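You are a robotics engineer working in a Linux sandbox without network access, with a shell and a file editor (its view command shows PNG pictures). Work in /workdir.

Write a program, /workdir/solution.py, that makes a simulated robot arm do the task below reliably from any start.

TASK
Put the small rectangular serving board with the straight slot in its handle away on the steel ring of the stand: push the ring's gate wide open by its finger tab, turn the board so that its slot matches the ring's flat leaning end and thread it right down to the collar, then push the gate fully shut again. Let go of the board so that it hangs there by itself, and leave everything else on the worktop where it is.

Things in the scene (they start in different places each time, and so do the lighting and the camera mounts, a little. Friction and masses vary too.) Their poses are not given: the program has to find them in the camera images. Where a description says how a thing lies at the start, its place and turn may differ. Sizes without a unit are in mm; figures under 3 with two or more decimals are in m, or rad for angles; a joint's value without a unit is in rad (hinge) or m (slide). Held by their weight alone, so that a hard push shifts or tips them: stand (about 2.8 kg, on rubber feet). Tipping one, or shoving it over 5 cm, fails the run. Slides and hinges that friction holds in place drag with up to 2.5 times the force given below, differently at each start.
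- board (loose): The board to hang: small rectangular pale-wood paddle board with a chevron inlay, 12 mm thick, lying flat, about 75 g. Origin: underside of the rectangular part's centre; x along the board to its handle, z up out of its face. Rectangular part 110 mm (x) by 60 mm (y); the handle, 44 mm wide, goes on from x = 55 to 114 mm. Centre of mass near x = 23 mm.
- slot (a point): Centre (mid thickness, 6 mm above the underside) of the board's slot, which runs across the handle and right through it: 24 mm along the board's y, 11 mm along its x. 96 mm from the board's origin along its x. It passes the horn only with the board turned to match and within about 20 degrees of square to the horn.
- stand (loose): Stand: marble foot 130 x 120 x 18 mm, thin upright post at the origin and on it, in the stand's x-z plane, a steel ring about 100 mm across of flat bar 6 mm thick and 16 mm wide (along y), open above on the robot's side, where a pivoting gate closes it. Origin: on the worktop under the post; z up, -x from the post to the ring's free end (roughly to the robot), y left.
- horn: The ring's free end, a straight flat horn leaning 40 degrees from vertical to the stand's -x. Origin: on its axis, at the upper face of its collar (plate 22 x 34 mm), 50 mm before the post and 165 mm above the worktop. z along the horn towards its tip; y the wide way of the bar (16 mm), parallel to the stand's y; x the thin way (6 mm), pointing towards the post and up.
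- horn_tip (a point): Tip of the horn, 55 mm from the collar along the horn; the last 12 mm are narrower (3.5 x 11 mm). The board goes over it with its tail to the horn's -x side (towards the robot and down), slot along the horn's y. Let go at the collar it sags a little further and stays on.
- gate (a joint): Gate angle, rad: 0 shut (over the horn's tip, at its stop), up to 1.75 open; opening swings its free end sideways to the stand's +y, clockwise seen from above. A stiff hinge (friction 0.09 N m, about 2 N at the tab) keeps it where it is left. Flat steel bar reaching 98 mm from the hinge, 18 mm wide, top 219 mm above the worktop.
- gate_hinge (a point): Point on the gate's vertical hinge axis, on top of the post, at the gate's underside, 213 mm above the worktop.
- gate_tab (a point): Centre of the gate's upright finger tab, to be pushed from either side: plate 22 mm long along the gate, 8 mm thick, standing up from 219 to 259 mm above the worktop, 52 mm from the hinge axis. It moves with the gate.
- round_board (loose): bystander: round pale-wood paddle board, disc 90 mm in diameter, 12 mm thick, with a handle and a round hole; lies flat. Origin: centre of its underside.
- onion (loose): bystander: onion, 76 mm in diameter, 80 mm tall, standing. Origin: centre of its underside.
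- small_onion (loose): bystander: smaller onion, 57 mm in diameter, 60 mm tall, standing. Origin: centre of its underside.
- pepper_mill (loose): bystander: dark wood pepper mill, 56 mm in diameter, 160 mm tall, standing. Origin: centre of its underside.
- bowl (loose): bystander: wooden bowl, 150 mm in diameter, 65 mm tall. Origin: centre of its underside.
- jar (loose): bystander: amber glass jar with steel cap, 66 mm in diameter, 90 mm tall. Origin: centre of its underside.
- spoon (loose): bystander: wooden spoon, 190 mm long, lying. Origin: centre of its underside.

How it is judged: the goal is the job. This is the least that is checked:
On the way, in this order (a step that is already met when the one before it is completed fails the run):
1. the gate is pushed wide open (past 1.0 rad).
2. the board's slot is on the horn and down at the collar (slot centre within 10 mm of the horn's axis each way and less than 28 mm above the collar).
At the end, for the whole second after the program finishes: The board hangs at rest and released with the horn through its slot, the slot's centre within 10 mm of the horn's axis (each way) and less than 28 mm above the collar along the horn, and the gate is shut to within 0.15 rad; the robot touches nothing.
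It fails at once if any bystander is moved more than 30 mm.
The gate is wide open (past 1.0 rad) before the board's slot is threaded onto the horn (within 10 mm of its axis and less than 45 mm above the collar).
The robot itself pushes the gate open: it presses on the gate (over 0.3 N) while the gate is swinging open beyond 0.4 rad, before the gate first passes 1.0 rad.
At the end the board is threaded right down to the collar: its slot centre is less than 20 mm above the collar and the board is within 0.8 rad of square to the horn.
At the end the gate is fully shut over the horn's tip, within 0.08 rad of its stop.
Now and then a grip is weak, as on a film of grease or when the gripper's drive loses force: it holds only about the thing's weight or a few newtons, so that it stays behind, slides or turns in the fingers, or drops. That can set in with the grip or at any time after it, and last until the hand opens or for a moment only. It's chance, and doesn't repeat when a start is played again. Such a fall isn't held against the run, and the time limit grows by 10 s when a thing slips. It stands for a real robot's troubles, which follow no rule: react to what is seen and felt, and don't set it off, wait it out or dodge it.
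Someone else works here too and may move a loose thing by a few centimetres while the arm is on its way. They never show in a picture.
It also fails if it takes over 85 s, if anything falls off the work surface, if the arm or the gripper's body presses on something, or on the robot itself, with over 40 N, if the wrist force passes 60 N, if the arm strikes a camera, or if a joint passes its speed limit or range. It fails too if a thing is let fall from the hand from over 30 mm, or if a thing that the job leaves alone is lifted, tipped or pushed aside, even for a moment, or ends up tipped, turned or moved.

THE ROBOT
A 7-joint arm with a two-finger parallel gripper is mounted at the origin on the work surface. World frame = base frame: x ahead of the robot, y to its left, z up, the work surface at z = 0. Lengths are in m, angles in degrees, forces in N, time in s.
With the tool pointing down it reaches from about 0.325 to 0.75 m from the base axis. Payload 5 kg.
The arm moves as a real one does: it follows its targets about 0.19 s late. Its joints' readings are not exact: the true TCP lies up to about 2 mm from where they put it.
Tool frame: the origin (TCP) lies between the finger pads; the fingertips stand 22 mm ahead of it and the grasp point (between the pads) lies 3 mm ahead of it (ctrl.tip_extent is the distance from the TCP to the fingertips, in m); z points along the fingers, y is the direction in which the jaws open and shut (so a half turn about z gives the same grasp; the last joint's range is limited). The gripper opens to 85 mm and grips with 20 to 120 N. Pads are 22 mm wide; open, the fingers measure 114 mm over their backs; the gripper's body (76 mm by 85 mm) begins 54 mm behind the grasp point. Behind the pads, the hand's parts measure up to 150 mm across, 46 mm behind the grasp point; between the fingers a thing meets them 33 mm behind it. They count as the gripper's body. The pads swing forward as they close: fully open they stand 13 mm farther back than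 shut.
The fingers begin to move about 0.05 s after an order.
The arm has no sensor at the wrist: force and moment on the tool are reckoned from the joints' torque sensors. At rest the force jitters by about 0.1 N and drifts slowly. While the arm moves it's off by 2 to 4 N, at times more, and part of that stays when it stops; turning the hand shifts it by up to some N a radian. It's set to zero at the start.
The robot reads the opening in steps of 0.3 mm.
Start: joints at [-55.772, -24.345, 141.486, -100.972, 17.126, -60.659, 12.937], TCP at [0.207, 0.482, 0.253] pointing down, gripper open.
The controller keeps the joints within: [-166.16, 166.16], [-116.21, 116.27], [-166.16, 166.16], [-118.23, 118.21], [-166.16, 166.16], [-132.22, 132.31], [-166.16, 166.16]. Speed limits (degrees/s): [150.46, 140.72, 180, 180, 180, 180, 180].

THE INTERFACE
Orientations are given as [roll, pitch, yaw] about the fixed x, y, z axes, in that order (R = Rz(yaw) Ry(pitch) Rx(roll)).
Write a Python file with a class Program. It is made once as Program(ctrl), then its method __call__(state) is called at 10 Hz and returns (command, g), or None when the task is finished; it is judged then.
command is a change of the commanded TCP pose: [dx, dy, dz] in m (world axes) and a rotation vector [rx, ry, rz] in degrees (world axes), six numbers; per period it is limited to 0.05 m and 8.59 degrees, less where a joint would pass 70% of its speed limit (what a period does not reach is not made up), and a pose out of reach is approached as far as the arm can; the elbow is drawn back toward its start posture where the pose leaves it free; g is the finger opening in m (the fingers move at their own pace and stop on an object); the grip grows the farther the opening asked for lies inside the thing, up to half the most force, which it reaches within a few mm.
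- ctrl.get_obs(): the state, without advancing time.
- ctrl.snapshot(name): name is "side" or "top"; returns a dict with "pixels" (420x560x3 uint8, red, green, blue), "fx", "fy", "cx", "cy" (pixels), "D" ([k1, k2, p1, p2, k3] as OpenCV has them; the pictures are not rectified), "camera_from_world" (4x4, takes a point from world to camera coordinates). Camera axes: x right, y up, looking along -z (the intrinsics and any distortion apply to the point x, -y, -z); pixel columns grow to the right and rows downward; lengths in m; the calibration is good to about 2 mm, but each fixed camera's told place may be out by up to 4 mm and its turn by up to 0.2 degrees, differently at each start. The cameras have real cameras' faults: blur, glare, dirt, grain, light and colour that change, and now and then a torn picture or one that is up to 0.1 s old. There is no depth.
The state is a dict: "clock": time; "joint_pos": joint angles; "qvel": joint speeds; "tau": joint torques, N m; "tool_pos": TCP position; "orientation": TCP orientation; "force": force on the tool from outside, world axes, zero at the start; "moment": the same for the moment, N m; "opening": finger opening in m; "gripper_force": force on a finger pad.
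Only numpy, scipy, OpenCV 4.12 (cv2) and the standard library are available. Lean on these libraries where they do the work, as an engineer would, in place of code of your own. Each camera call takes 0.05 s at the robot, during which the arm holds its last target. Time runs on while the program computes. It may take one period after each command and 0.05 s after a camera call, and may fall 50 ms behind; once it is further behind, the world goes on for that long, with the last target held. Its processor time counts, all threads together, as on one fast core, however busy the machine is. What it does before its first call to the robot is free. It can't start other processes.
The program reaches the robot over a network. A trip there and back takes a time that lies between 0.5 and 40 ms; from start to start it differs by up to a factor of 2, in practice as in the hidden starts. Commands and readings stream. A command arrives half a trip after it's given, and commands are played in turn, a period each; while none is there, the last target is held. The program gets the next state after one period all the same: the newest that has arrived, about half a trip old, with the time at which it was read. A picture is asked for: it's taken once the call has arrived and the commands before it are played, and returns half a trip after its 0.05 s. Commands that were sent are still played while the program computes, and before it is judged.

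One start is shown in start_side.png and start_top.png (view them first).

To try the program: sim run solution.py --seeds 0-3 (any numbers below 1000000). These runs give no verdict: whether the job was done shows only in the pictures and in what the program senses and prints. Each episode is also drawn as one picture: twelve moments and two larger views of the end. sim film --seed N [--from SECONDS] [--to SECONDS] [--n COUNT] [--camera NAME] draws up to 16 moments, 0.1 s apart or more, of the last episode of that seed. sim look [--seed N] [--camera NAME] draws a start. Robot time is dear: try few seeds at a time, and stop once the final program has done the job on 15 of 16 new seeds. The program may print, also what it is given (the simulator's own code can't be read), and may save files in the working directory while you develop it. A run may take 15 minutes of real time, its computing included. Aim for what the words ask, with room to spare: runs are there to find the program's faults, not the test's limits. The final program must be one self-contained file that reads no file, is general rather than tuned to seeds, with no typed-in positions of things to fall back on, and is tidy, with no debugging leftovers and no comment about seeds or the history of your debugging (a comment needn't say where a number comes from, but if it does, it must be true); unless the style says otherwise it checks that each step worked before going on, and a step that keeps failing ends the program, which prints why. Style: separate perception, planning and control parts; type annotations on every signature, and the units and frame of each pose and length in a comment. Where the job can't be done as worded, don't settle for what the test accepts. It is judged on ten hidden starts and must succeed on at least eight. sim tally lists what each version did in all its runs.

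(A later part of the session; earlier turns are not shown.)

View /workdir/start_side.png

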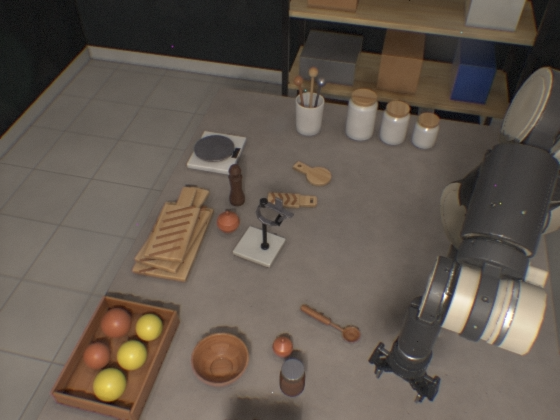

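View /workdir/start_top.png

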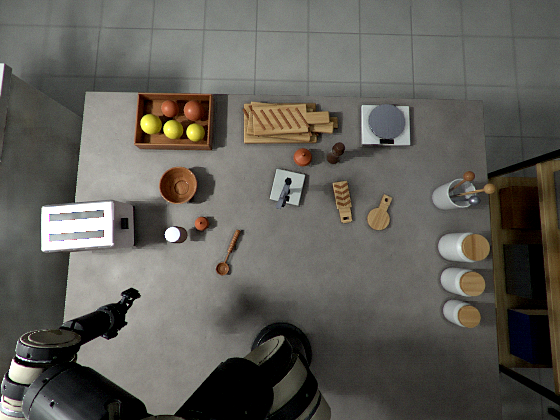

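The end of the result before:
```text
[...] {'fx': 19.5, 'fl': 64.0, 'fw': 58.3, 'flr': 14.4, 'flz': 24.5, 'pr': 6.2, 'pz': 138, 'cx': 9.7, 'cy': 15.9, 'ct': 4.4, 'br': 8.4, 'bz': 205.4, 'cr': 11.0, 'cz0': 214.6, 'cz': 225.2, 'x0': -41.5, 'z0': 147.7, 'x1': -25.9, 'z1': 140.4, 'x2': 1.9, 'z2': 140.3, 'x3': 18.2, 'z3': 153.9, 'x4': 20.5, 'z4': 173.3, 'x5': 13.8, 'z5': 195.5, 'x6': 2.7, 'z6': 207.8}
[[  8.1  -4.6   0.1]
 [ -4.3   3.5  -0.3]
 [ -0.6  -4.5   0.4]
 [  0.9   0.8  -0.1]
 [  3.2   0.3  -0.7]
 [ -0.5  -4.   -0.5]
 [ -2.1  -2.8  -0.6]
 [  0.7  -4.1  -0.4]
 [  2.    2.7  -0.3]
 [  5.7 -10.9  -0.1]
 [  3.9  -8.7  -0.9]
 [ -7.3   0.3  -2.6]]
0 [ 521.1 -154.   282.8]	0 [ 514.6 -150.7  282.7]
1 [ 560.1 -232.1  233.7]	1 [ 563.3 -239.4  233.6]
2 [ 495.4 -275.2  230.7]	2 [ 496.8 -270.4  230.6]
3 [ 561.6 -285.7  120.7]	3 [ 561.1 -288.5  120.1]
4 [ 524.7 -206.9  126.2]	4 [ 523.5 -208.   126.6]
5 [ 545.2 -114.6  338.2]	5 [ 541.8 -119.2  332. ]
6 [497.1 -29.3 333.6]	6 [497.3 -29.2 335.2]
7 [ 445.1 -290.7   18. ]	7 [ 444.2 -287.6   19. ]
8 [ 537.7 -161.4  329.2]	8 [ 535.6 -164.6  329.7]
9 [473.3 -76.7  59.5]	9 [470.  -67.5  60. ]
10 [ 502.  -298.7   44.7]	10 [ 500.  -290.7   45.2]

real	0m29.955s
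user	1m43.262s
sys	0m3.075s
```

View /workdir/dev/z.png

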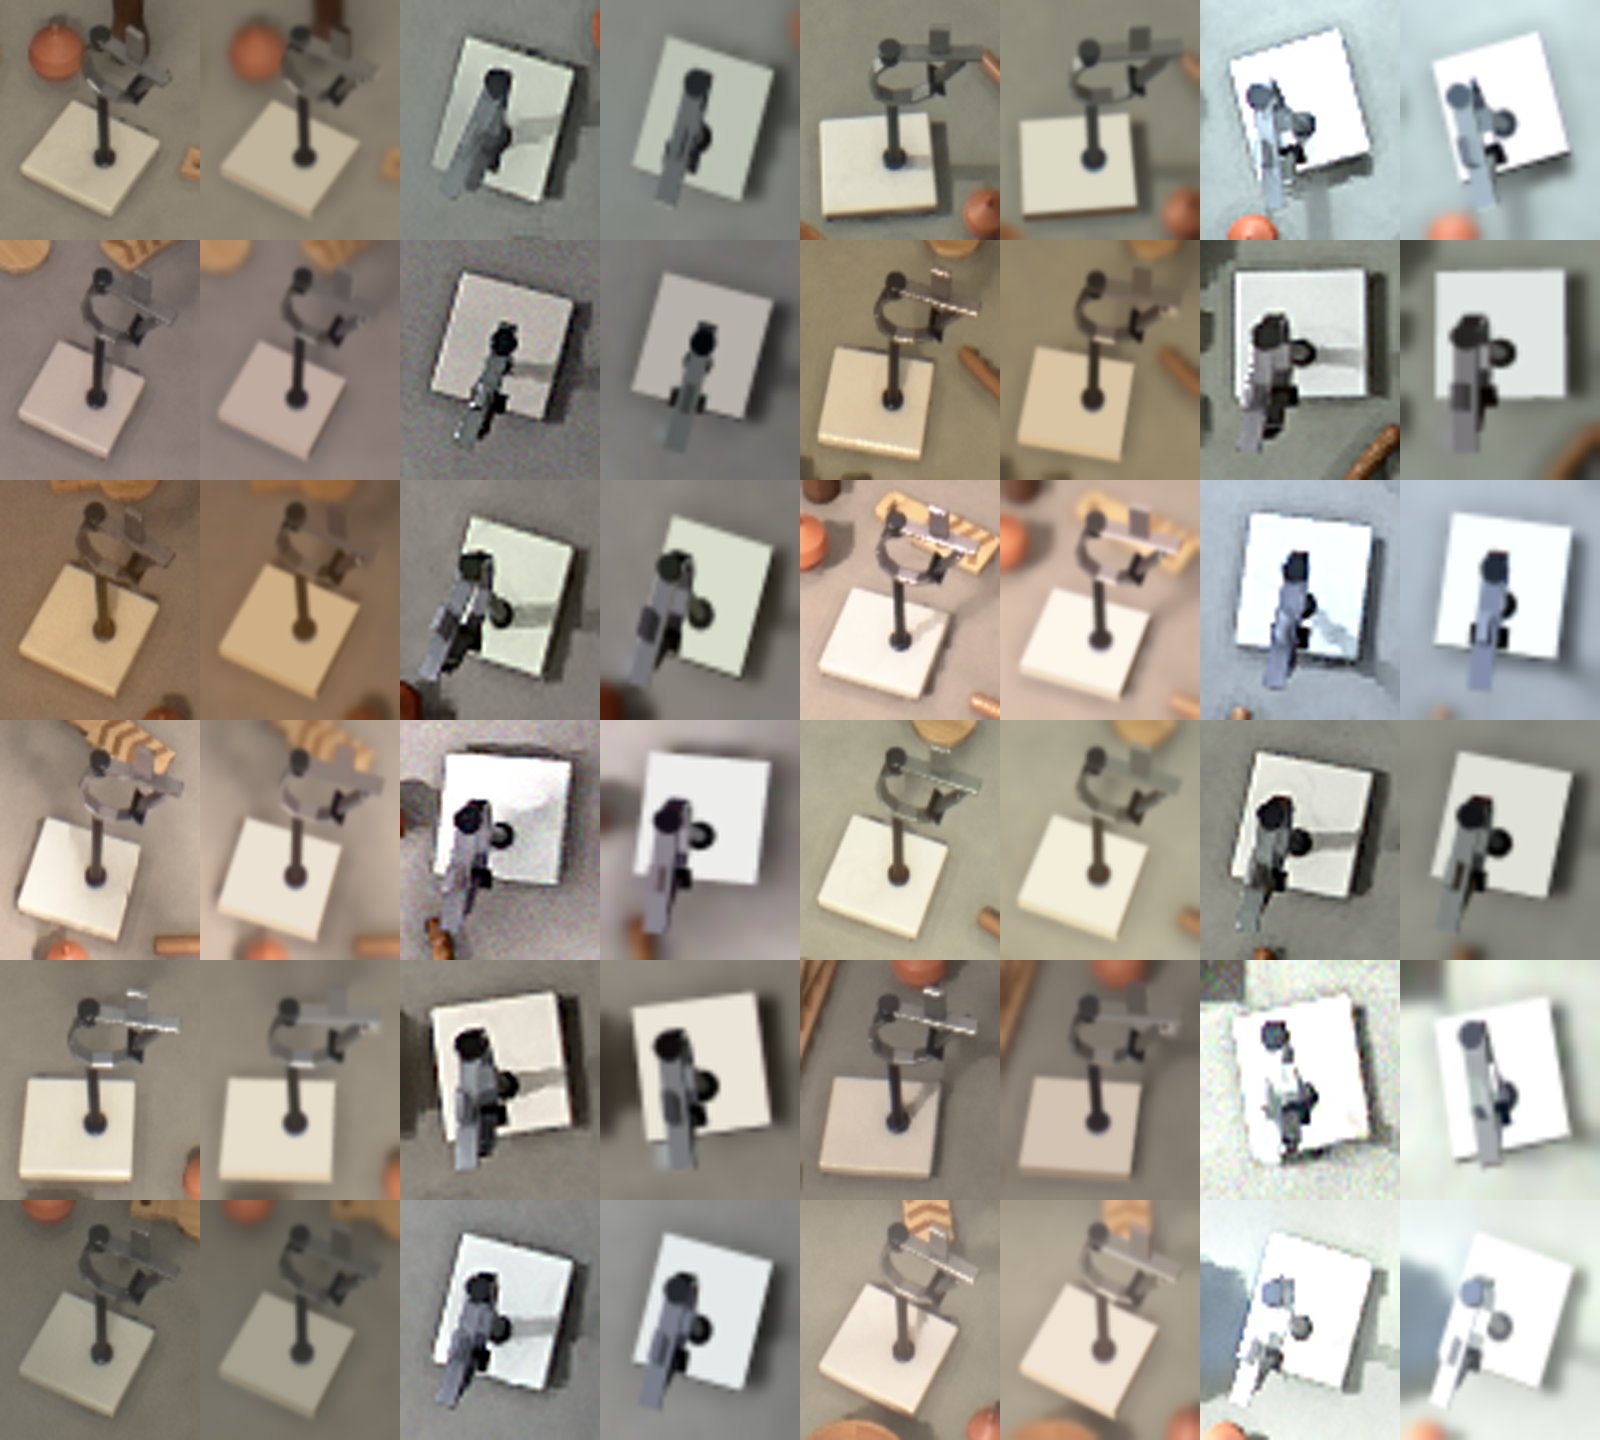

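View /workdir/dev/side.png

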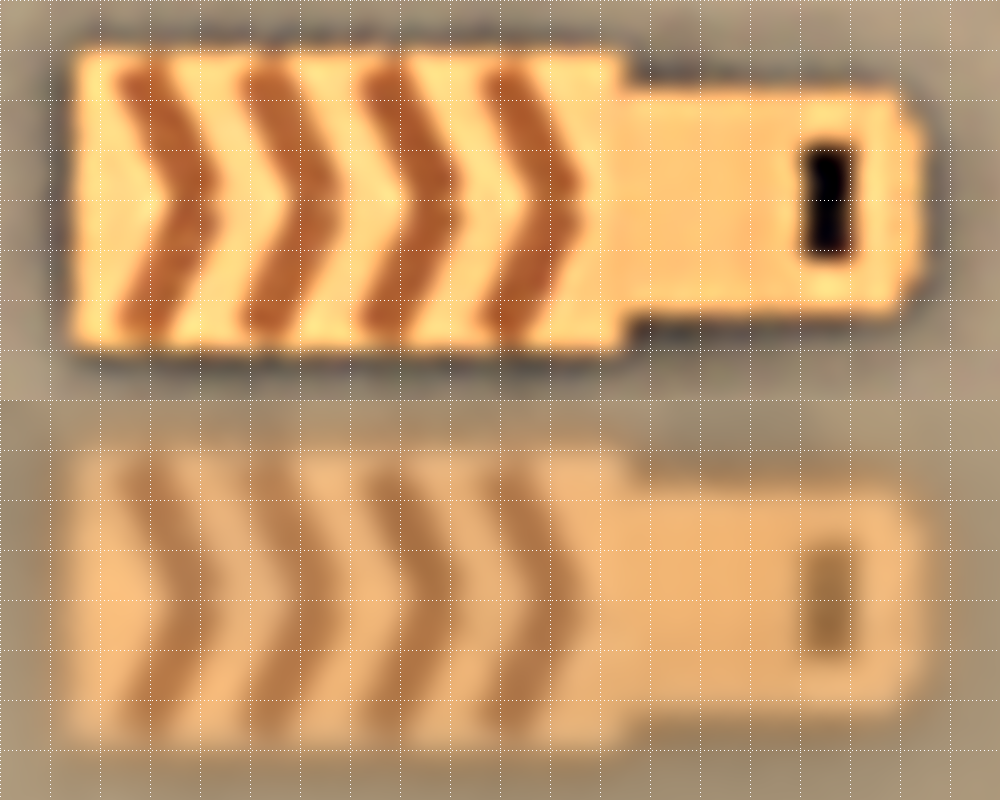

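```bash
cd /workdir; cat > dev/ex.py <<'E'
import numpy as np, pickle
from scipy.spatial.transform import Rotation as Rot
def pose(p=(0,0,0),rv=(0,0,0)):
    T=np.eye(4);T[:3,:3]=Rot.from_rotvec(rv).as_matrix();T[:3,3]=p;return T
DOWN=pose(rv=(np.pi,0,0))
HORN=pose((-.05,0,.165),(0,-np.radians(40),0))
class Program:
    def __init__(s,c): s.c=c;s.log=[];s.pics={};s.g=.085;s.gen=s.run();s.tag=''
    def __call__(s,st):
        s.st=st;s.T=pose(st['tool_pos'],Rot.from_euler('xyz',st['orientation'],degrees=True).as_rotvec())
        d=next(s.gen,None);s.log.append((s.tag,st,s.cmd.copy()))
        if d is None:
            pickle.dump((s.log,s.pics),open('/workdir/dev/ex.pkl','wb'));return None
        return d,s.g
    def step(s,T):
        d=np.r_[T[:3,3]-s.cmd[:3,3],Rot.from_matrix(T[:3,:3]@s.cmd[:3,:3].T).as_rotvec(degrees=True)];s.cmd=T;return d
    def wait(s,n):
        for _ in range(n): yield np.zeros(6)
    def move(s,T,v=.25,w=50,settle=5):
        A=s.cmd;rv=Rot.from_matrix(T[:3,:3]@A[:3,:3].T).as_rotvec();dp=T[:3,3]-A[:3,3]
        n=int(np.ceil(15*max(np.linalg.norm(dp)/v,np.degrees(np.linalg.norm(rv))/w)))+1
        for i in range(1,n+1):
            u=i/n;u=u*u*(3-2*u);B=pose(rv=rv*u)@A;B[:3,3]=A[:3,3]+dp*u;yield s.step(B)
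        yield from s.wait(settle)
        print(s.tag,round(s.st['clock'],1),np.round((s.T-T)[:3,3]*1e3,1),np.round(s.st['joint_pos']),np.round(s.st['force'],1))
    def pic(s,k): s.pics[k]={n:[s.c.snapshot(n) for _ in range(2)] for n in('top','side')};s.pics[k]['st']=s.st
    def run(s):
        s.cmd=s.T.copy()
        St=pose((.6575,.020,0),(0,0,np.radians(-16.3)));B=pose((.518,-.152,0),(0,0,np.radians(282.8)))
        G=lambda g,z:St@pose(rv=(0,0,-g))@pose((-.058,0,z))@DOWN
        s.g=.03;s.tag='togate';yield from s.move(pose((0,0,.06))@s.cmd,settle=0)
        yield from s.move(G(0,.31));s.pic('overgate')
        s.tag='down';yield from s.move(G(0,.248),.1);s.pic('atgate')
        s.tag='open'
        for g in np.linspace(0,1.7,35):yield s.step(G(g,.248))
        yield from s.wait(5);s.tag='back';yield from s.move(G(1.55,.248));yield from s.move(G(1.55,.31));s.pic('opened')
        s.g=.076;H=lambda z:B@pose((.023,0,z))@DOWN
        s.tag='toboard';yield from s.move(H(.28),settle=0);yield from s.move(H(.12));s.pic('hover')
        yield from s.move(H(.045));s.pic('low')
        yield from s.move(H(.022),.05);s.tag='touch';f0=s.st['force'][2]
        for z in np.arange(.022,.005,-.0004):
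            yield s.step(H(z))
            if s.st['force'][2]-f0>6:break
        print('touch',s.T[2,3],s.st['opening']);yield from s.wait(3)
        s.tag='grasp';yield from s.move(H(.020));s.g=.04;yield from s.wait(10);print(s.st['opening'],s.st['gripper_force']);s.pic('grasp')
        s.tag='lift';yield from s.move(H(.25));s.pic('lift')
        I=lambda h,x=0:St@HORN@pose((-.096+.023+x,0,h+.020))@DOWN
        s.tag='pre';yield from s.move(I(.075));s.pic('pre')
        yield from s.move(I(.062));s.pic('pre2')
        s.tag='ins';f0=s.st['force'].copy()
        for h in np.arange(.062,0.002,-.001):
            yield s.step(I(h))
            if np.linalg.norm(s.st['force']-f0)>7:break
        print('h',h);yield from s.wait(5);s.pic('in')
        if h<.02:
            s.tag='rel';s.g=.085;yield from s.wait(10);s.pic('rel');yield from s.move(I(.10),.1);s.pic('hung')
E
sim run dev/ex.py --seeds 0; cd dev; cat > show.py <<'E'
import pickle,sys,cv2,numpy as np
log,pics=pickle.load(open('ex.pkl','rb'))
t=[]
for k,d in pics.items():
    a=np.hstack([cv2.resize(d['top'][0]['pixels'][120:300,200:400],None,fx=1.6,fy=1.6),cv2.resize(d['side'][0]['pixels'][120:300,190:390],None,fx=1.6,fy=1.6)]);cv2.putText(a,k,(5,20),0,.7,(255,255,0),2);t.append(a)
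while len(t)%3:t.append(t[0]*0)
cv2.imwrite('z.png',np.vstack([np.hstack(t[i:i+3]) for i in range(0,len(t),3)])[...,::-1])
for tag,st,c in log:
    if tag in('open','touch','ins','grasp'):print(tag,round(st['clock'],2),np.round(st['tool_pos']*1e3,1),np.round((c[:3,3]-st['tool_pos'])*1e3,1),np.round(st['force'],1),round(st['opening']*1e3,1),round(st['gripper_force'],1))
E
python3 show.py
```

View /workdir/dev/z.png

```text
seed 0: ran (42.49 s)
  peaks (forces smoothed over 0.04 s; joint_speed as a share of its limit): {'wrist_N': 40.03, 'joint_speed': 0.71}
  printed:
    togate 0.5 [ -0.    0.6 -21.3] [-54. -21. 139. -98.  15. -67.  15.] [-1.   0.3 -0.7]
    togate 4.7 [-0.3  1.1  0.5] [-128.  -36.  139.  -76.   23.  -76.   27.] [ 2.7 -5.1 -0.8]
    down 6.6 [0.1 0.4 0.4] [-130.  -37.  145.  -83.   22.  -67.   28.] [ 4.1 -5.3  0.2]
    back 11.7 [-0.1  0.9 -0.6] [-136.  -49.  146.  -61.   25.  -76.  119.] [ -0.4 -10.7  -0.2]
    back 12.7 [-0.2  0.5 -0.8] [-137.  -47.  147.  -54.   23.  -85.  122.] [ -1.  -10.   -1.1]
    toboard 14.9 [5.6 9.9 2.7] [-148.  -25.  150.  -92.   13.  -67.   78.] [ 1.4 -9.4 -0.3]
    toboard 16.5 [0.8 0.4 1.9] [-153.  -39.  156. -101.   22.  -44.   69.] [ 0.6 -9.9 -0.8]
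    toboard 17.9 [1.2 0.6 2.5] [-156.  -47.  160. -102.   26.  -35.   66.] [-0.2 -9.  -0.8]
    toboard 19.4 [0.2 0.4 0.5] [-157.  -50.  161. -102.   27.  -33.   64.] [ 0.5 -9.7 -0.5]
    touch 0.012492620164961953 0.075915
    grasp 23.2 [0.4 0.5 0.4] [-157.  -50.  160. -101.   28.  -33.   64.] [-0.1 -9.8 -0.6]
    0.058275 59.18849229812622
    lift 26.5 [-0.5 -0.2 -0.8] [-146.  -29.  145.  -95.   18.  -62.   71.] [ -0.1 -10.8  -2.5]
    pre 29.6 [-25.5 -76.8  22.3] [-140. -116.   24. -118.  108. -132.   -7.] [ 1.7 -7.   0.8]
    pre 30.5 [-24.  -77.4  26.2] [-137. -116.   29. -118.  108. -127.   -7.] [ 3.1 -7.4  1.5]
    h 0.002999999999999947
    rel 40.9 [-19.3 -77.   32.1] [-132. -109.   34. -118.   98. -123.  -13.] [ 2.7 -6.1  2.2]
seed 0 drawn, picture: /workdir/pics/film_15_0.png
1 run
open 6.56 [601.9  36.7 248.4] [-0.1 -0.4 -0.4] [ 4.1 -5.3  0.2] 29.9 0.0
open 6.92 [601.9  36.5 248.4] [ 0.8  2.5 -0.4] [ 3.6 -4.3  0.1] 29.9 0.0
open 7.03 [601.9  36.6 248.3] [ 1.9  5.2 -0.3] [ 3.6 -5.2 -0.8] 29.9 0.0
open 7.12 [602.   36.7 248.3] [ 2.9  7.7 -0.3] [ 3.1 -4.7  1.3] 29.9 0.0
open 7.22 [603.   38.3 248.8] [ 3.2  8.8 -0.8] [ 4.  -6.4 -0.6] 29.9 0.0
open 7.33 [604.1  40.7 248.7] [ 3.5  8.9 -0.7] [ 3.1 -7.4 -1.1] 29.9 0.0
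open 7.42 [605.1  43.6 248.2] [ 4.1  8.4 -0.2] [ 3.3 -6.7 -1.7] 29.9 0.0
open 7.53 [606.3  46.3 247.9] [4.5 8.1 0.1] [ 4.2 -6.9  0. ] 29.9 0.0
open 7.62 [607.7  48.8 248. ] [4.8 7.9 0. ] [ 3.6 -6.8 -1.5] 29.9 0.0
open 7.72 [609.3  51.2 248. ] [ 5.2  7.7 -0. ] [ 3.2 -7.1 -1.9] 29.9 0.0
open 7.83 [610.9  53.4 248.1] [ 5.6  7.6 -0.1] [  2.1 -10.9  -0.9] 29.9 1.1
open 7.92 [612.6  55.4 248.1] [ 5.9  7.5 -0.1] [  3.  -11.8  -2.7] 29.9 1.1
open 8.03 [614.6  57.6 248. ] [ 6.2  7.3 -0. ] [  2.7 -10.5  -0.9] 29.9 1.1
open 8.12 [616.6  59.7 248. ] [ 6.5  7.  -0. ] [  2.  -11.   -0.3] 29.9 1.0
open 8.22 [618.6  61.7 248. ] [ 6.8  6.6 -0. ] [  0.8 -11.5   0.3] 29.9 1.0
open 8.32 [620.8  64.  248. ] [ 7.1  5.9 -0. ] [  1.6 -13.5   0.8] 29.9 1.1
open 8.43 [623.   66.4 248. ] [ 7.4  4.9 -0. ] [  1.5 -12.3  -0.1] 29.9 1.1
open 8.53 [625.3  68.3 248. ] [ 7.7  4.2 -0. ] [  0.6 -12.6  -1. ] 29.9 1.1
open 8.62 [627.7  69.9 248. ] [ 7.9  3.9 -0. ] [ -0.2 -12.9  -0.9] 29.9 1.0
open 8.72 [630.3  71.2 248. ] [ 8.1  3.5 -0. ] [  0.6 -12.5   0. ] 29.9 1.0
open 8.82 [632.8  72.5 248. ] [ 8.3  3.1 -0. ] [ -0.2 -11.9  -0.8] 29.9 1.0
open 8.93 [635.5  73.7 248. ] [8.4 2.7 0. ] [ -0.1 -12.5   0.4] 29.9 1.0
open 9.03 [638.2  74.7 248. ] [8.6 2.3 0. ] [ -1.8 -13.6  -0.9] 29.9 1.0
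open 9.12 [640.9  75.6 248. ] [8.7 1.9 0. ] [ -1.2 -12.1   0.5] 29.9 1.0
open 9.22 [643.7  76.4 248. ] [8.8 1.4 0. ] [ -2.9 -12.7   1.1] 29.9 1.0
open 9.32 [646.5  77.  248. ] [8.8 0.9 0. ] [ -1.7 -11.7   0.3] 29.9 1.0
open 9.43 [649.4  77.5 248. ] [8.9 0.5 0. ] [ -3.9 -12.8   0.4] 29.9 1.1
open 9.53 [652.3  77.9 248. ] [8.9 0.  0. ] [ -2.7 -11.8   0.7] 29.9 1.2
open 9.62 [655.2  78.  248.1] [ 8.9 -0.4 -0.1] [-3.2 -9.9 -0.1] 29.9 1.3
open 9.72 [658.1  78.  248.2] [ 8.8 -0.8 -0.2] [-3.4 -9.6 -1. ] 29.9 1.6
open 9.82 [661.   78.  248.2] [ 8.8 -1.3 -0.2] [-4.4 -8.3 -0.5] 29.9 1.6
open 9.93 [663.9  77.9 248.2] [ 8.7 -1.9 -0.2] [-4.9 -8.4  0.8] 29.9 1.7
open 10.03 [666.8  77.6 248.2] [ 8.6 -2.4 -0.2] [-6.3 -6.1 -1.2] 29.9 1.8
open 10.12 [669.7  77.1 248.2] [ 8.5 -2.9 -0.2] [-4.1 -5.   0. ] 29.9 1.9
open 10.22 [672.5  76.6 248.2] [ 8.3 -3.5 -0.2] [-5.4 -6.7 -0.6] 29.9 2.0
open 10.32 [675.3  75.9 248.2] [ 5.5 -2.8 -0.2] [-5.7 -4.4  1.3] 29.9 2.1
open 10.43 [678.1  75.  248.2] [ 2.7 -1.9 -0.2] [-5.2 -4.1  0.8] 29.9 2.1
open 10.53 [679.8  73.9 247.4] [ 1.  -0.8  0.6] [-6.6 -7.2  1.9] 29.9 1.7
open 10.62 [680.2  73.1 246.8] [ 0.6 -0.   1.2] [-5.1 -7.6  3.1] 29.9 1.5
open 10.72 [680.2  73.3 247.3] [ 0.7 -0.2  0.7] [-4.  -9.7 -0.1] 29.9 0.5
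touch 19.42 [ 523.3 -174.    22.5] [-0.2 -0.4 -0.5] [ 0.5 -9.7 -0.5] 75.9 0.0
touch 19.52 [ 523.3 -173.9   22.5] [-0.2 -0.5 -0.9] [ 0.9 -9.5 -0.2] 75.9 0.0
touch 19.62 [ 523.2 -173.9   22.4] [-0.1 -0.5 -1.2] [ 1.5 -9.   0.2] 75.9 0.0
touch 19.72 [ 523.1 -174.1   22.2] [-0.  -0.3 -1.4] [ 0.9 -9.3  0.7] 75.9 0.0
touch 19.82 [ 523.1 -174.3   21.8] [-0.  -0.1 -1.4] [ 0.8 -9.8  0.6] 75.9 0.0
touch 19.92 [ 523.  -174.3   21.4] [ 0.1 -0.1 -1.4] [ 1.1 -9.7  0.7] 75.9 0.0
touch 20.02 [ 523.  -174.3   21. ] [ 0.1 -0.1 -1.4] [ 0.7 -9.1  0.6] 75.9 0.0
touch 20.12 [ 523.1 -174.3   20.6] [ 0.  -0.1 -1.4] [ 0.7 -8.6  0.8] 75.9 0.0
touch 20.22 [ 523.1 -174.3   20.3] [-0.  -0.1 -1.5] [ 0.7 -9.3  0.6] 75.9 0.0
touch 20.32 [ 523.2 -174.4   20. ] [-0.1 -0.1 -1.6] [ 1.  -9.7  0.5] 75.9 0.0
touch 20.42 [ 523.2 -174.4   19.6] [-0.1 -0.1 -1.6] [  1.2 -10.4   0.3] 75.9 0.0
touch 20.52 [ 523.3 -174.4   19.2] [-0.2 -0.1 -1.6] [  1.7 -10.3   0. ] 75.9 0.0
touch 20.62 [ 523.3 -174.1   18.8] [-0.2 -0.3 -1.6] [ 2.  -9.9 -0. ] 75.9 0.0
touch 20.72 [ 523.3 -173.9   18.3] [-0.2 -0.5 -1.5] [ 2.1 -9.5 -0.1] 75.9 0.0
touch 20.82 [ 523.3 -173.9   17.9] [-0.2 -0.5 -1.5] [ 0.9 -9.8  0.8] 75.9 0.0
touch 20.92 [ 523.2 -174.    17.5] [-0.1 -0.4 -1.5] [ 0.4 -9.9 -0.4] 75.9 0.0
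touch 21.02 [ 523.2 -174.2   17.1] [-0.1 -0.3 -1.5] [ 0.7 -9.4  0.5] 75.9 0.0
touch 21.12 [ 523.1 -174.2   16.7] [-0.  -0.2 -1.5] [ 0.4 -9.9  0.5] 75.9 0.0
touch 21.22 [ 523.1 -174.2   16.3] [-0.  -0.2 -1.5] [ 0.7 -9.6  1.4] 75.9 0.0
touch 21.32 [ 523.1 -174.2   15.9] [-0.  -0.2 -1.5] [-0.1 -8.7  0.9] 75.9 0.0
touch 21.42 [ 523.1 -174.2   15.5] [-0.  -0.2 -1.5] [ 1.  -9.   1.5] 75.9 0.0
touch 21.52 [ 523.1 -174.2   15.1] [-0.  -0.2 -1.5] [ 0.8 -8.6  0.1] 75.9 0.0
touch 21.62 [ 523.1 -174.2   14.7] [-0.  -0.2 -1.5] [ 0.9 -9.3 -0.2] 75.9 0.0
touch 21.72 [ 523.1 -174.2   14.3] [-0.  -0.2 -1.5] [ 0.9 -9.3 -0.6] 75.9 0.0
touch 21.82 [ 523.1 -174.2   13.9] [-0.  -0.2 -1.5] [ 1.7 -8.5  0.1] 75.9 0.0
touch 21.92 [ 523.1 -174.2   13.5] [-0.  -0.2 -1.5] [ 1.  -9.4  0.7] 75.9 0.0
touch 22.02 [ 523.1 -174.2   13.1] [-0.  -0.2 -1.5] [ 0.7 -9.2  0.3] 75.9 0.0
touch 22.12 [ 523.1 -174.2   12.7] [-0.  -0.2 -1.5] [ 0.6 -9.1  3.6] 75.9 1.7
touch 22.22 [ 523.3 -174.2   12.5] [-0.2 -0.2 -1.3] [-4.2 -6.7 22.6] 75.9 11.2
touch 22.32 [ 523.3 -174.2   12.4] [-0.2 -0.2 -1.2] [-6.5 -5.  30.2] 75.9 15.0
touch 22.42 [ 523.4 -174.2   12.4] [-0.3 -0.2 -1.2] [-8.2 -4.2 37.4] 75.9 18.6
grasp 22.52 [ 523.4 -174.2   12.3] [-0.3 -0.2  3.3] [-8.8 -4.  38.7] 75.9 19.2
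grasp 22.62 [ 523.4 -174.2   12.3] [-0.3 -0.2  7.7] [-8.9 -4.3 38.8] 75.9 19.3
grasp 22.72 [ 523.2 -174.2   12.7] [-0.1 -0.2  7.3] [ -2.4 -10.2   2.1] 75.9 1.7
grasp 22.82 [ 523.2 -174.3   14.8] [-0.2 -0.2  5.2] [ 0.6 -8.3 -0.2] 75.9 0.0
grasp 22.92 [ 523.5 -174.5   18.3] [-0.4  0.1  1.7] [  0.3 -10.4  -0.7] 75.9 0.0
grasp 23.02 [ 524.3 -173.9   20.4] [-1.2 -0.5 -0.4] [  0.4 -11.2  -0.2] 75.9 0.0
grasp 23.12 [ 524.  -173.7   20.7] [-1.  -0.8 -0.7] [  0.4 -11.5  -0.7] 75.9 0.0
grasp 23.22 [ 523.5 -173.9   20.4] [-0.4 -0.5 -0.4] [-0.1 -9.8 -0.6] 75.9 0.0
grasp 23.32 [ 523.2 -174.2   20.1] [-0.1 -0.2 -0.1] [ 0.7 -9.5 -1.1] 72.5 0.0
grasp 23.42 [ 523.1 -174.3   20.2] [ 0.  -0.1 -0.2] [-7.8 -0.2 73.4] 58.9 50.1
grasp 23.52 [ 523.1 -174.3   20.5] [ 0.  -0.1 -0.5] [-3.3 -7.2 23.3] 58.3 58.9
grasp 23.62 [ 523.1 -174.3   20.5] [ 0.  -0.1 -0.5] [-3.7 -7.5 22.1] 58.3 59.0
grasp 23.72 [ 523.1 -174.3   20.5] [ 0.  -0.1 -0.5] [-3.7 -7.5 22.2] 58.3 59.0
grasp 23.82 [ 523.1 -174.3   20.5] [ 0.  -0.1 -0.5] [-3.7 -7.5 22.1] 58.3 59.1
grasp 23.92 [ 523.1 -174.3   20.5] [ 0.  -0.1 -0.5] [-3.6 -7.5 22.2] 58.3 59.1
grasp 24.02 [ 523.1 -174.3   20.5] [ 0.  -0.1 -0.5] [-3.7 -7.5 22. ] 58.3 59.1
grasp 24.12 [ 523.1 -174.3   20.5] [ 0.  -0.1 -0.5] [-3.6 -7.5 22.2] 58.3 59.1
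ins 30.52 [481.3 -12.8 207.1] [ 24.   77.4 -26.2] [ 3.1 -7.4  1.5] 58.3 64.2
ins 30.88 [481.4 -13.5 206.9] [ 24.5  77.9 -26.8] [ 2.9 -7.1  2.3] 58.3 64.2
ins 30.98 [481.4 -13.6 206.9] [ 25.1  77.7 -27.6] [ 2.9 -7.   2.3] 58.3 64.2
ins 31.08 [481.7 -13.9 206.8] [ 25.4  77.9 -28.2] [ 2.6 -7.   2. ] 58.3 64.2
ins 31.18 [482.3 -13.9 206.4] [ 25.4  77.7 -28.6] [ 3.4 -6.9  1.6] 58.3 64.2
ins 31.28 [482.9 -13.6 205.9] [ 25.4  77.3 -28.8] [ 4.3 -7.2  0.8] 58.3 64.2
ins 31.38 [483.7 -13.5 205.4] [ 25.2  76.9 -29.1] [ 2.7 -6.8  1.1] 58.3 64.2
ins 31.48 [484.5 -13.5 204.9] [ 25.1  76.8 -29.4] [ 2.6 -7.2  1.5] 58.3 64.2
ins 31.58 [485.3 -13.7 204.4] [ 24.9  76.8 -29.7] [ 1.9 -7.1  1.6] 58.3 64.2
ins 31.68 [486.1 -13.9 204. ] [ 24.7  76.8 -30. ] [ 2.6 -7.2  1.5] 58.3 64.2
ins 31.78 [486.8 -14.1 203.4] [ 24.6  76.8 -30.1] [ 2.4 -7.   1.9] 58.3 64.2
ins 31.88 [487.5 -14.3 202.8] [ 24.5  76.8 -30.3] [ 3.1 -7.4  1.3] 58.3 64.2
ins 31.98 [488.3 -14.4 202.2] [ 24.4  76.8 -30.5] [ 3.  -7.1  1.4] 58.3 64.2
ins 32.08 [489.1 -14.5 201.7] [ 24.2  76.7 -30.8] [ 2.7 -7.   1.9] 58.3 64.2
ins 32.18 [489.8 -14.7 201.1] [ 24.1  76.7 -31. ] [ 2.4 -7.7  1.8] 58.3 64.2
ins 32.28 [490.6 -14.8 200.6] [ 23.9  76.7 -31.2] [ 2.2 -6.7  2.2] 58.3 64.2
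ins 32.38 [491.3 -15.  200. ] [ 23.8  76.6 -31.4] [ 2.4 -6.2  2.4] 58.3 64.2
ins 32.48 [492.1 -15.2 199.4] [ 23.7  76.6 -31.5] [ 1.5 -7.1  1. ] 58.3 64.2
ins 32.58 [492.8 -15.3 198.8] [ 23.5  76.6 -31.7] [ 2.5 -8.1  1.2] 58.3 64.2
ins 32.68 [493.6 -15.5 198.2] [ 23.4  76.6 -31.9] [ 2.  -8.   2.5] 58.3 64.2
ins 32.78 [494.3 -15.6 197.6] [ 23.3  76.6 -32.1] [ 1.2 -7.4  3.1] 58.3 64.2
ins 32.88 [495.  -15.8 197. ] [ 23.2  76.6 -32.2] [ 0.6 -6.8  2.7] 58.3 64.2
ins 32.98 [495.7 -16.  196.4] [ 23.1  76.6 -32.4] [ 1.4 -7.4  3.2] 58.3 64.2
ins 33.08 [496.4 -16.2 195.8] [ 23.   76.6 -32.5] [ 2.3 -6.7  2.8] 58.3 64.2
ins 33.18 [497.1 -16.4 195.2] [ 23.   76.6 -32.7] [ 2.8 -6.9  2.8] 58.3 64.2
ins 33.28 [497.8 -16.6 194.5] [ 22.9  76.6 -32.8] [ 2.7 -6.6  1.4] 58.3 64.2
ins 33.38 [498.6 -16.7 193.9] [ 22.7  76.5 -32.9] [ 2.9 -6.2  2.3] 58.3 64.2
ins 33.48 [499.4 -16.8 193.3] [ 22.5  76.4 -33.1] [ 1.9 -6.3  1.6] 58.3 64.2
ins 33.58 [500.1 -16.9 192.6] [ 22.4  76.4 -33.2] [ 1.7 -7.   0.7] 58.3 64.2
ins 33.68 [500.8 -17.1 192. ] [ 22.3  76.4 -33.3] [ 2.5 -7.1  1.2] 58.3 64.2
ins 33.78 [501.6 -17.2 191.3] [ 22.2  76.3 -33.4] [ 2.  -6.6  1.6] 58.3 64.2
ins 33.88 [502.3 -17.4 190.6] [ 22.1  76.3 -33.5] [ 1.9 -7.6  2.7] 58.3 64.2
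ins 33.98 [503.  -17.5 190. ] [ 22.   76.3 -33.6] [ 2.  -8.   1.2] 58.3 64.2
ins 34.08 [503.7 -17.7 189.3] [ 21.9  76.3 -33.7] [ 2.3 -6.8  1.6] 58.3 64.2
ins 34.18 [504.4 -17.9 188.6] [ 21.8  76.3 -33.8] [ 2.4 -6.6  2. ] 58.3 64.2
ins 34.28 [505.1 -18.  188. ] [ 21.7  76.2 -33.9] [ 2.5 -7.2  1.7] 58.3 64.2
ins 34.38 [505.8 -18.2 187.3] [ 21.6  76.2 -34. ] [ 3.2 -7.9  1.5] 58.3 64.2
ins 34.48 [506.5 -18.4 186.6] [ 21.5  76.2 -34. ] [ 2.5 -7.6  2.4] 58.3 64.2
ins 34.58 [507.2 -18.5 185.9] [ 21.5  76.2 -34.1] [ 2.7 -6.8  2.7] 58.3 64.2
ins 34.68 [507.9 -18.7 185.2] [ 21.4  76.2 -34.2] [ 2.3 -5.9  3.9] 58.3 64.2
ins 34.78 [508.6 -18.9 184.5] [ 21.3  76.2 -34.2] [ 2.9 -7.4  2.3] 58.3 64.2
ins 34.88 [509.3 -19.  183.8] [ 21.3  76.2 -34.3] [ 2.7 -7.1  1.6] 58.3 64.2
ins 34.98 [510.  -19.2 183.1] [ 21.2  76.1 -34.4] [ 2.9 -6.6  1.2] 58.3 64.2
ins 35.08 [510.6 -19.4 182.4] [ 21.1  76.1 -34.4] [ 2.9 -7.3  0.9] 58.3 64.2
ins 35.18 [511.3 -19.5 181.7] [ 21.1  76.1 -34.5] [ 1.8 -6.8  1.3] 58.3 64.2
ins 35.28 [512.  -19.7 180.9] [ 21.   76.1 -34.5] [ 1.6 -7.4  1.4] 58.3 64.2
ins 35.38 [512.6 -19.9 180.2] [ 21.   76.1 -34.6] [ 2.8 -7.7  1.6] 58.3 64.2
ins 35.48 [513.3 -20.1 179.5] [ 20.9  76.1 -34.6] [ 2.3 -8.   1.2] 58.3 64.2
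ins 35.58 [514.  -20.2 178.8] [ 20.9  76.1 -34.6] [ 1.8 -8.4  2. ] 58.3 64.2
ins 35.68 [514.6 -20.4 178. ] [ 20.9  76.1 -34.7] [ 2.7 -7.2  1.6] 58.3 64.2
ins 35.78 [515.3 -20.6 177.3] [ 20.8  76.1 -34.7] [ 1.7 -7.9  2.1] 58.3 64.2
ins 35.88 [515.9 -20.7 176.5] [ 20.8  76.1 -34.7] [ 1.  -7.8  2.4] 58.3 64.2
ins 35.98 [516.6 -20.9 175.8] [ 20.8  76.1 -34.8] [ 2.4 -7.2  3.3] 58.3 64.2
ins 36.08 [517.2 -21.1 175.1] [ 20.7  76.1 -34.8] [ 2.5 -6.8  3. ] 58.3 64.2
ins 36.18 [517.9 -21.3 174.3] [ 20.7  76.  -34.8] [ 3.8 -6.7  2.5] 58.3 64.2
ins 36.28 [518.5 -21.4 173.6] [ 20.7  76.  -34.8] [ 2.9 -6.4  1. ] 58.3 64.2
ins 36.38 [519.1 -21.6 172.8] [ 20.7  76.  -34.8] [ 1.5 -7.5  1.5] 58.3 64.2
ins 36.48 [519.8 -21.8 172.1] [ 20.6  76.  -34.8] [ 2.2 -6.3  1.3] 58.3 64.2
ins 36.58 [520.4 -22.  171.3] [ 20.6  76.  -34.8] [ 2.4 -6.7  2.7] 58.3 64.2
ins 36.68 [521.  -22.1 170.5] [ 20.6  76.  -34.8] [ 1.6 -6.7  1.7] 58.3 64.2
ins 36.78 [521.6 -22.3 169.8] [ 20.   76.2 -34.1] [ 2.  -7.2  1.9] 58.3 64.2
ins 36.88 [522.3 -22.5 169. ] [ 19.4  76.4 -33.3] [ 3.1 -6.3  2.5] 58.3 64.2
ins 36.98 [522.6 -22.5 168.4] [ 19.1  76.4 -32.7] [ 3.  -6.8  1.7] 58.3 64.2
ins 37.08 [522.8 -22.5 168.3] [ 18.9  76.4 -32.6] [ 2.8 -7.   1.4] 58.3 64.2
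ins 37.18 [522.9 -22.6 168.3] [ 18.8  76.5 -32.6] [ 3.  -7.3  2. ] 58.3 64.2
```

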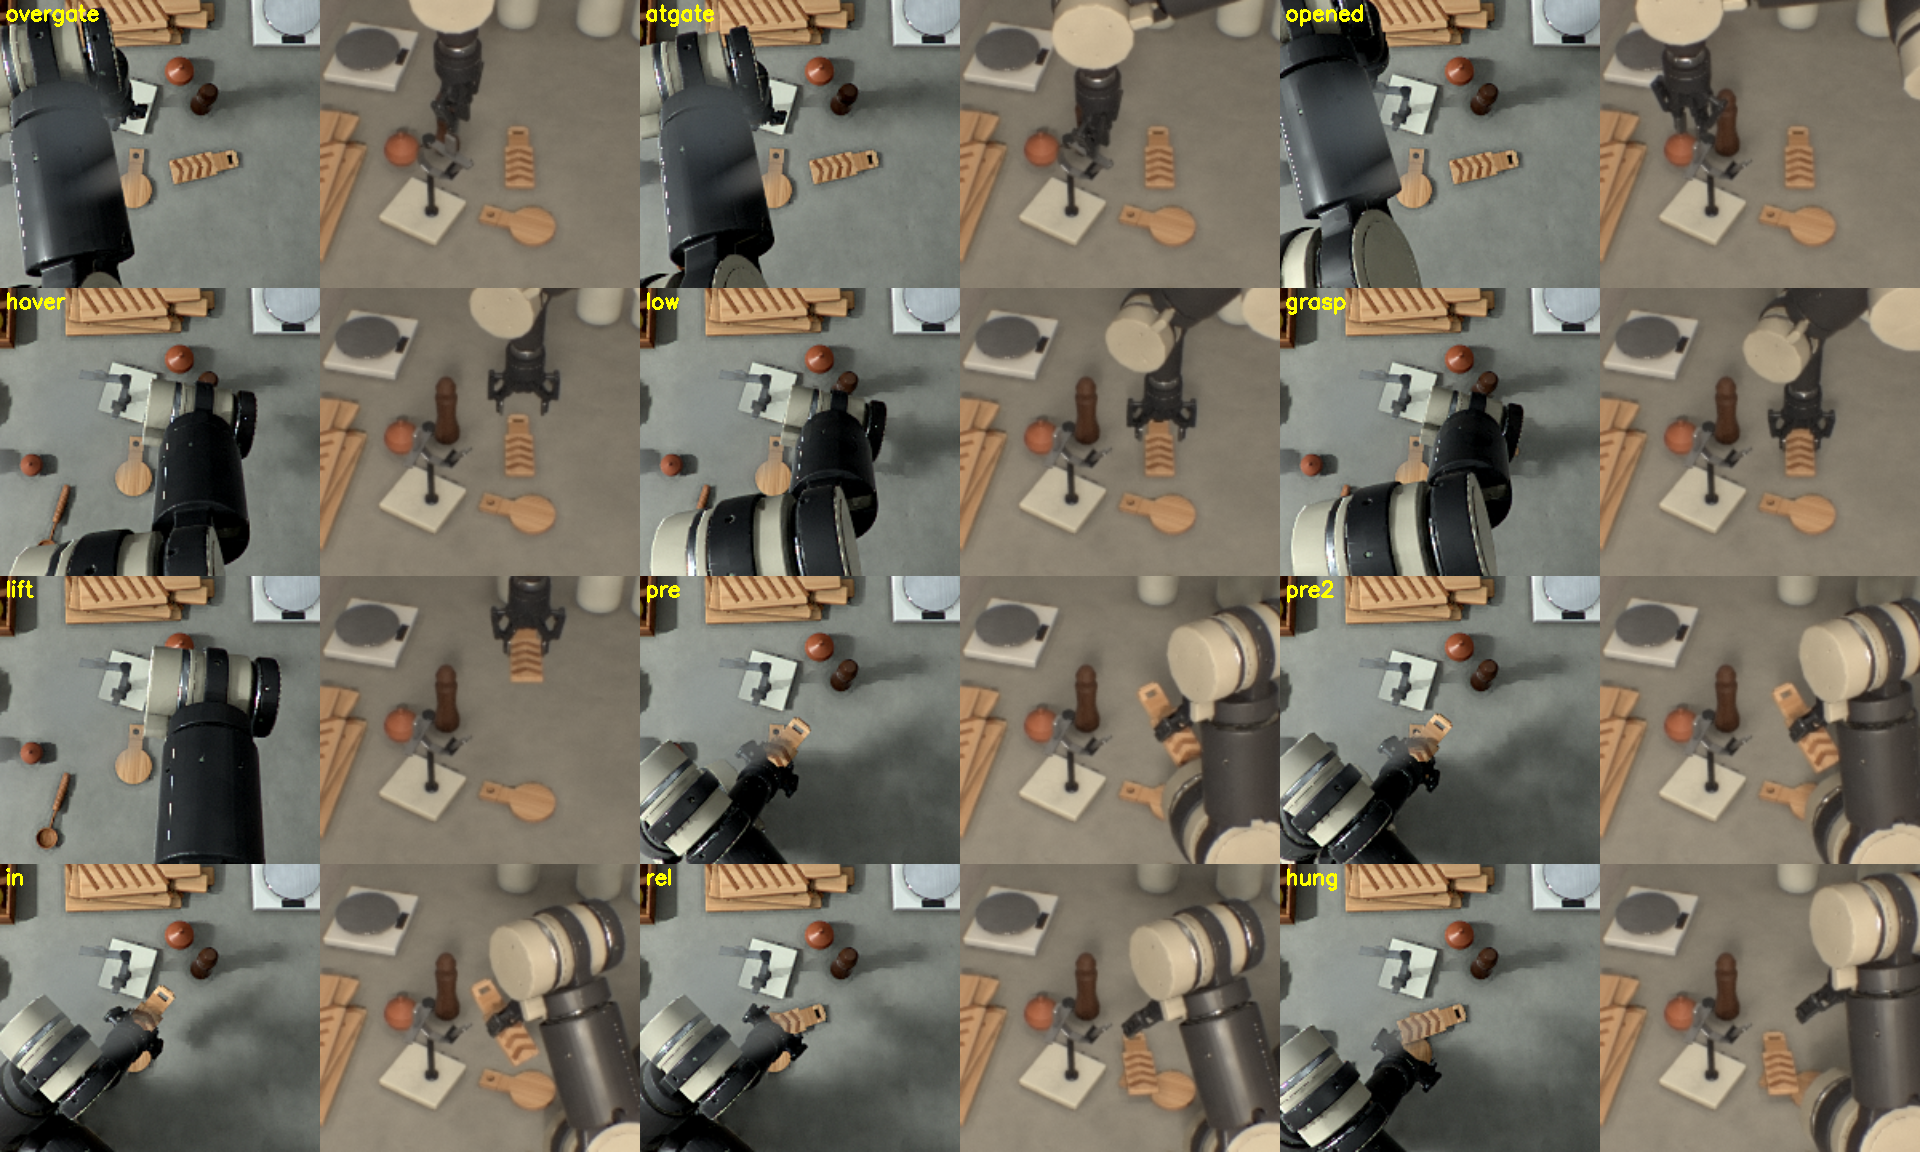

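```bash
cd /workdir/dev; cp ex.pkl ex0.pkl; cat > kin.py <<'E'
import pickle,numpy as np
from scipy.spatial.transform import Rotation as Rot
from scipy.optimize import least_squares
import itertools
log,pics=pickle.load(open('ex0.pkl','rb'))
Q=np.radians([l[1]['joint_pos'] for l in log])[::3];P=np.array([l[1]['tool_pos'] for l in log])[::3];R=Rot.from_euler('xyz',[l[1]['orientation'] for l in log][::3],degrees=True)
def fk(Q,sg,x):
    r=Rot.identity(len(Q));p=np.zeros((len(Q),3))
    for i in range(7):
        p=p+r.apply(x[3*i:3*i+3]);r=r*Rot.from_rotvec(np.outer(Q[:,i]*sg[i],[0,0,1] if i%2==0 else [0,1,0]))
    return p+r.apply(x[21:24]),r
best=[]
for sg in itertools.product((1,-1),repeat=7):
  for b in(0,np.pi):
    r=Rot.from_rotvec([0,0,b])*fk(Q,sg,np.zeros(24))[1];e=r.inv()*R;best.append(((e*e.mean().inv()).magnitude().mean(),sg,b,e.mean().as_rotvec(degrees=True)))
best.sort(key=lambda a:a[0]);print(*best[:6],sep='\n')
sg=[b for b in best[:8] if b[2]==0][0][1];print(sg)
A=np.stack([fk(Q,sg,e)[0].ravel() for e in np.eye(24)],1);x=np.linalg.lstsq(A,P.ravel(),rcond=1e-6)[0];print(np.round(x.reshape(8,3),4),np.abs(A@x-P.ravel()).max())
for l in log[::6]:print(l[0],np.round(l[1]['joint_pos']))
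E
python3 kin.py
```

View /workdir/pics/film_15_0.png

```text
(np.float64(4.319063278689002e-16), (1, -1, 1, 1, 1, 1, 1), 3.141592653589793, array([9.94645808e-15, 0.00000000e+00, 1.25002995e-02]))
(np.float64(4.367610145142258e-16), (1, 1, 1, -1, 1, -1, 1), 0, array([-1.72784003e-15, -1.99826268e-14, -1.79987500e+02]))
(np.float64(0.3991966075206037), (1, -1, 1, 1, 1, 1, 1), 0, array([  25.56915106,   -3.36255242, -178.13045286]))
(np.float64(0.39919660752060404), (1, 1, 1, -1, 1, -1, 1), 3.141592653589793, array([2.14820824e+00, 1.63351687e+01, 1.24140439e-02]))
(np.float64(0.6089699480135317), (1, 1, -1, -1, -1, -1, -1), 3.141592653589793, array([-4.10371056e-04, -3.76191457e+00, -1.65933746e+02]))
(np.float64(0.6089699480135318), (1, -1, -1, 1, -1, 1, -1), 0, array([ 2.58450038e+00, -2.81932013e-04,  1.40248124e+01]))
(1, 1, 1, -1, 1, -1, 1)
[[-0.      0.      0.1813]
 [ 0.      0.0553  0.1813]
 [-0.      0.0552  0.2106]
 [-0.     -0.0478  0.2106]
 [ 0.     -0.0478  0.1701]
 [ 0.     -0.0346  0.1701]
 [ 0.     -0.0346  0.1755]
 [ 0.     -0.      0.1755]] 1.5543122344752192e-15
togate [ -56.  -24.  141. -101.   17.  -61.   13.]
togate [-53. -20. 139. -97.  14. -68.  15.]
togate [-53. -17. 136. -99.  13. -69.  18.]
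togate [ -52.  -10.  128. -106.    9.  -68.   24.]
togate [ -63.   -9.  122. -108.    8.  -68.   27.]
togate [ -91.  -19.  128. -100.   16.  -69.   23.]
togate [-114.  -30.  134.  -87.   22.  -73.   23.]
togate [-127.  -36.  137.  -77.   24.  -76.   26.]
down [-128.  -35.  140.  -76.   23.  -76.   28.]
down [-129.  -36.  142.  -79.   22.  -72.   28.]
down [-130.  -37.  144.  -82.   23.  -67.   28.]
open [-130.  -37.  145.  -83.   22.  -67.   29.]
open [-128.  -40.  142.  -80.   25.  -68.   44.]
open [-128.  -43.  140.  -77.   28.  -70.   61.]
open [-129.  -46.  139.  -72.   29.  -72.   78.]
open [-131.  -49.  139.  -67.   31.  -75.   95.]
open [-133.  -51.  139.  -62.   32.  -77.  113.]
open [-135.  -52.  141.  -59.   31.  -78.  125.]
back [-136.  -50.  145.  -61.   27.  -77.  121.]
back [-136.  -49.  147.  -61.   25.  -77.  120.]
back [-137.  -47.  147.  -54.   23.  -85.  122.]
toboard [-137.  -45.  148.  -56.   22.  -84.  121.]
toboard [-139.  -35.  149.  -74.   18.  -75.  105.]
toboard [-145.  -26.  150.  -89.   14.  -69.   85.]
toboard [-148.  -25.  150.  -93.   13.  -66.   75.]
toboard [-151.  -34.  154. -100.   19.  -51.   71.]
toboard [-153.  -39.  156. -101.   22.  -44.   69.]
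toboard [-155.  -43.  158. -102.   24.  -40.   67.]
toboard [-156.  -47.  160. -102.   26.  -35.   66.]
toboard [-156.  -49.  160. -102.   27.  -34.   65.]
toboard [-157.  -50.  161. -102.   27.  -33.   64.]
touch [-157.  -50.  161. -102.   28.  -33.   64.]
touch [-157.  -50.  161. -101.   28.  -33.   64.]
touch [-157.  -51.  161. -101.   28.  -33.   64.]
touch [-157.  -51.  161. -101.   28.  -32.   64.]
touch [-157.  -51.  161. -101.   28.  -32.   64.]
grasp [-157.  -51.  161. -101.   28.  -33.   64.]
grasp [-157.  -50.  160. -101.   28.  -33.   64.]
grasp [-157.  -50.  160. -101.   28.  -33.   64.]
lift [-155.  -48.  159. -102.   27.  -36.   64.]
lift [-149.  -35.  150. -100.   22.  -51.   68.]
lift [-146.  -28.  145.  -95.   18.  -62.   71.]
pre [-145.  -28.  144.  -96.   18.  -62.   71.]
pre [-124.  -20.  136. -114.    9.  -46.   73.]
pre [-109.  -60.   95. -118.   64.  -57.   12.]
pre [-134. -112.   38. -118.  101. -120.   -8.]
pre [-140. -116.   24. -118.  108. -132.   -7.]
pre [-137. -116.   29. -118.  108. -128.   -7.]
ins [-137. -116.   30. -118.  108. -127.   -7.]
ins [-135. -116.   32. -118.  107. -125.   -7.]
ins [-134. -116.   35. -118.  107. -123.   -7.]
ins [-133. -116.   37. -118.  107. -121.   -7.]
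ins [-132. -116.   39. -118.  107. -119.   -7.]
ins [-131. -116.   41. -118.  108. -117.   -7.]
ins [-130. -116.   43. -118.  108. -115.   -7.]
ins [-129. -116.   45. -118.  108. -113.   -7.]
ins [-128. -116.   47. -118.  108. -112.   -7.]
ins [-127. -116.   49. -118.  108. -110.   -7.]
ins [-127. -116.   50. -118.  109. -109.   -7.]
rel [-127. -116.   50. -118.  109. -109.   -7.]
rel [-127. -116.   50. -118.  109. -109.   -7.]
rel [-129. -116.   44. -118.  107. -114.   -7.]
rel [-132. -112.   36. -118.  102. -121.  -11.]
rel [-132. -109.   34. -118.   98. -123.  -13.]
```

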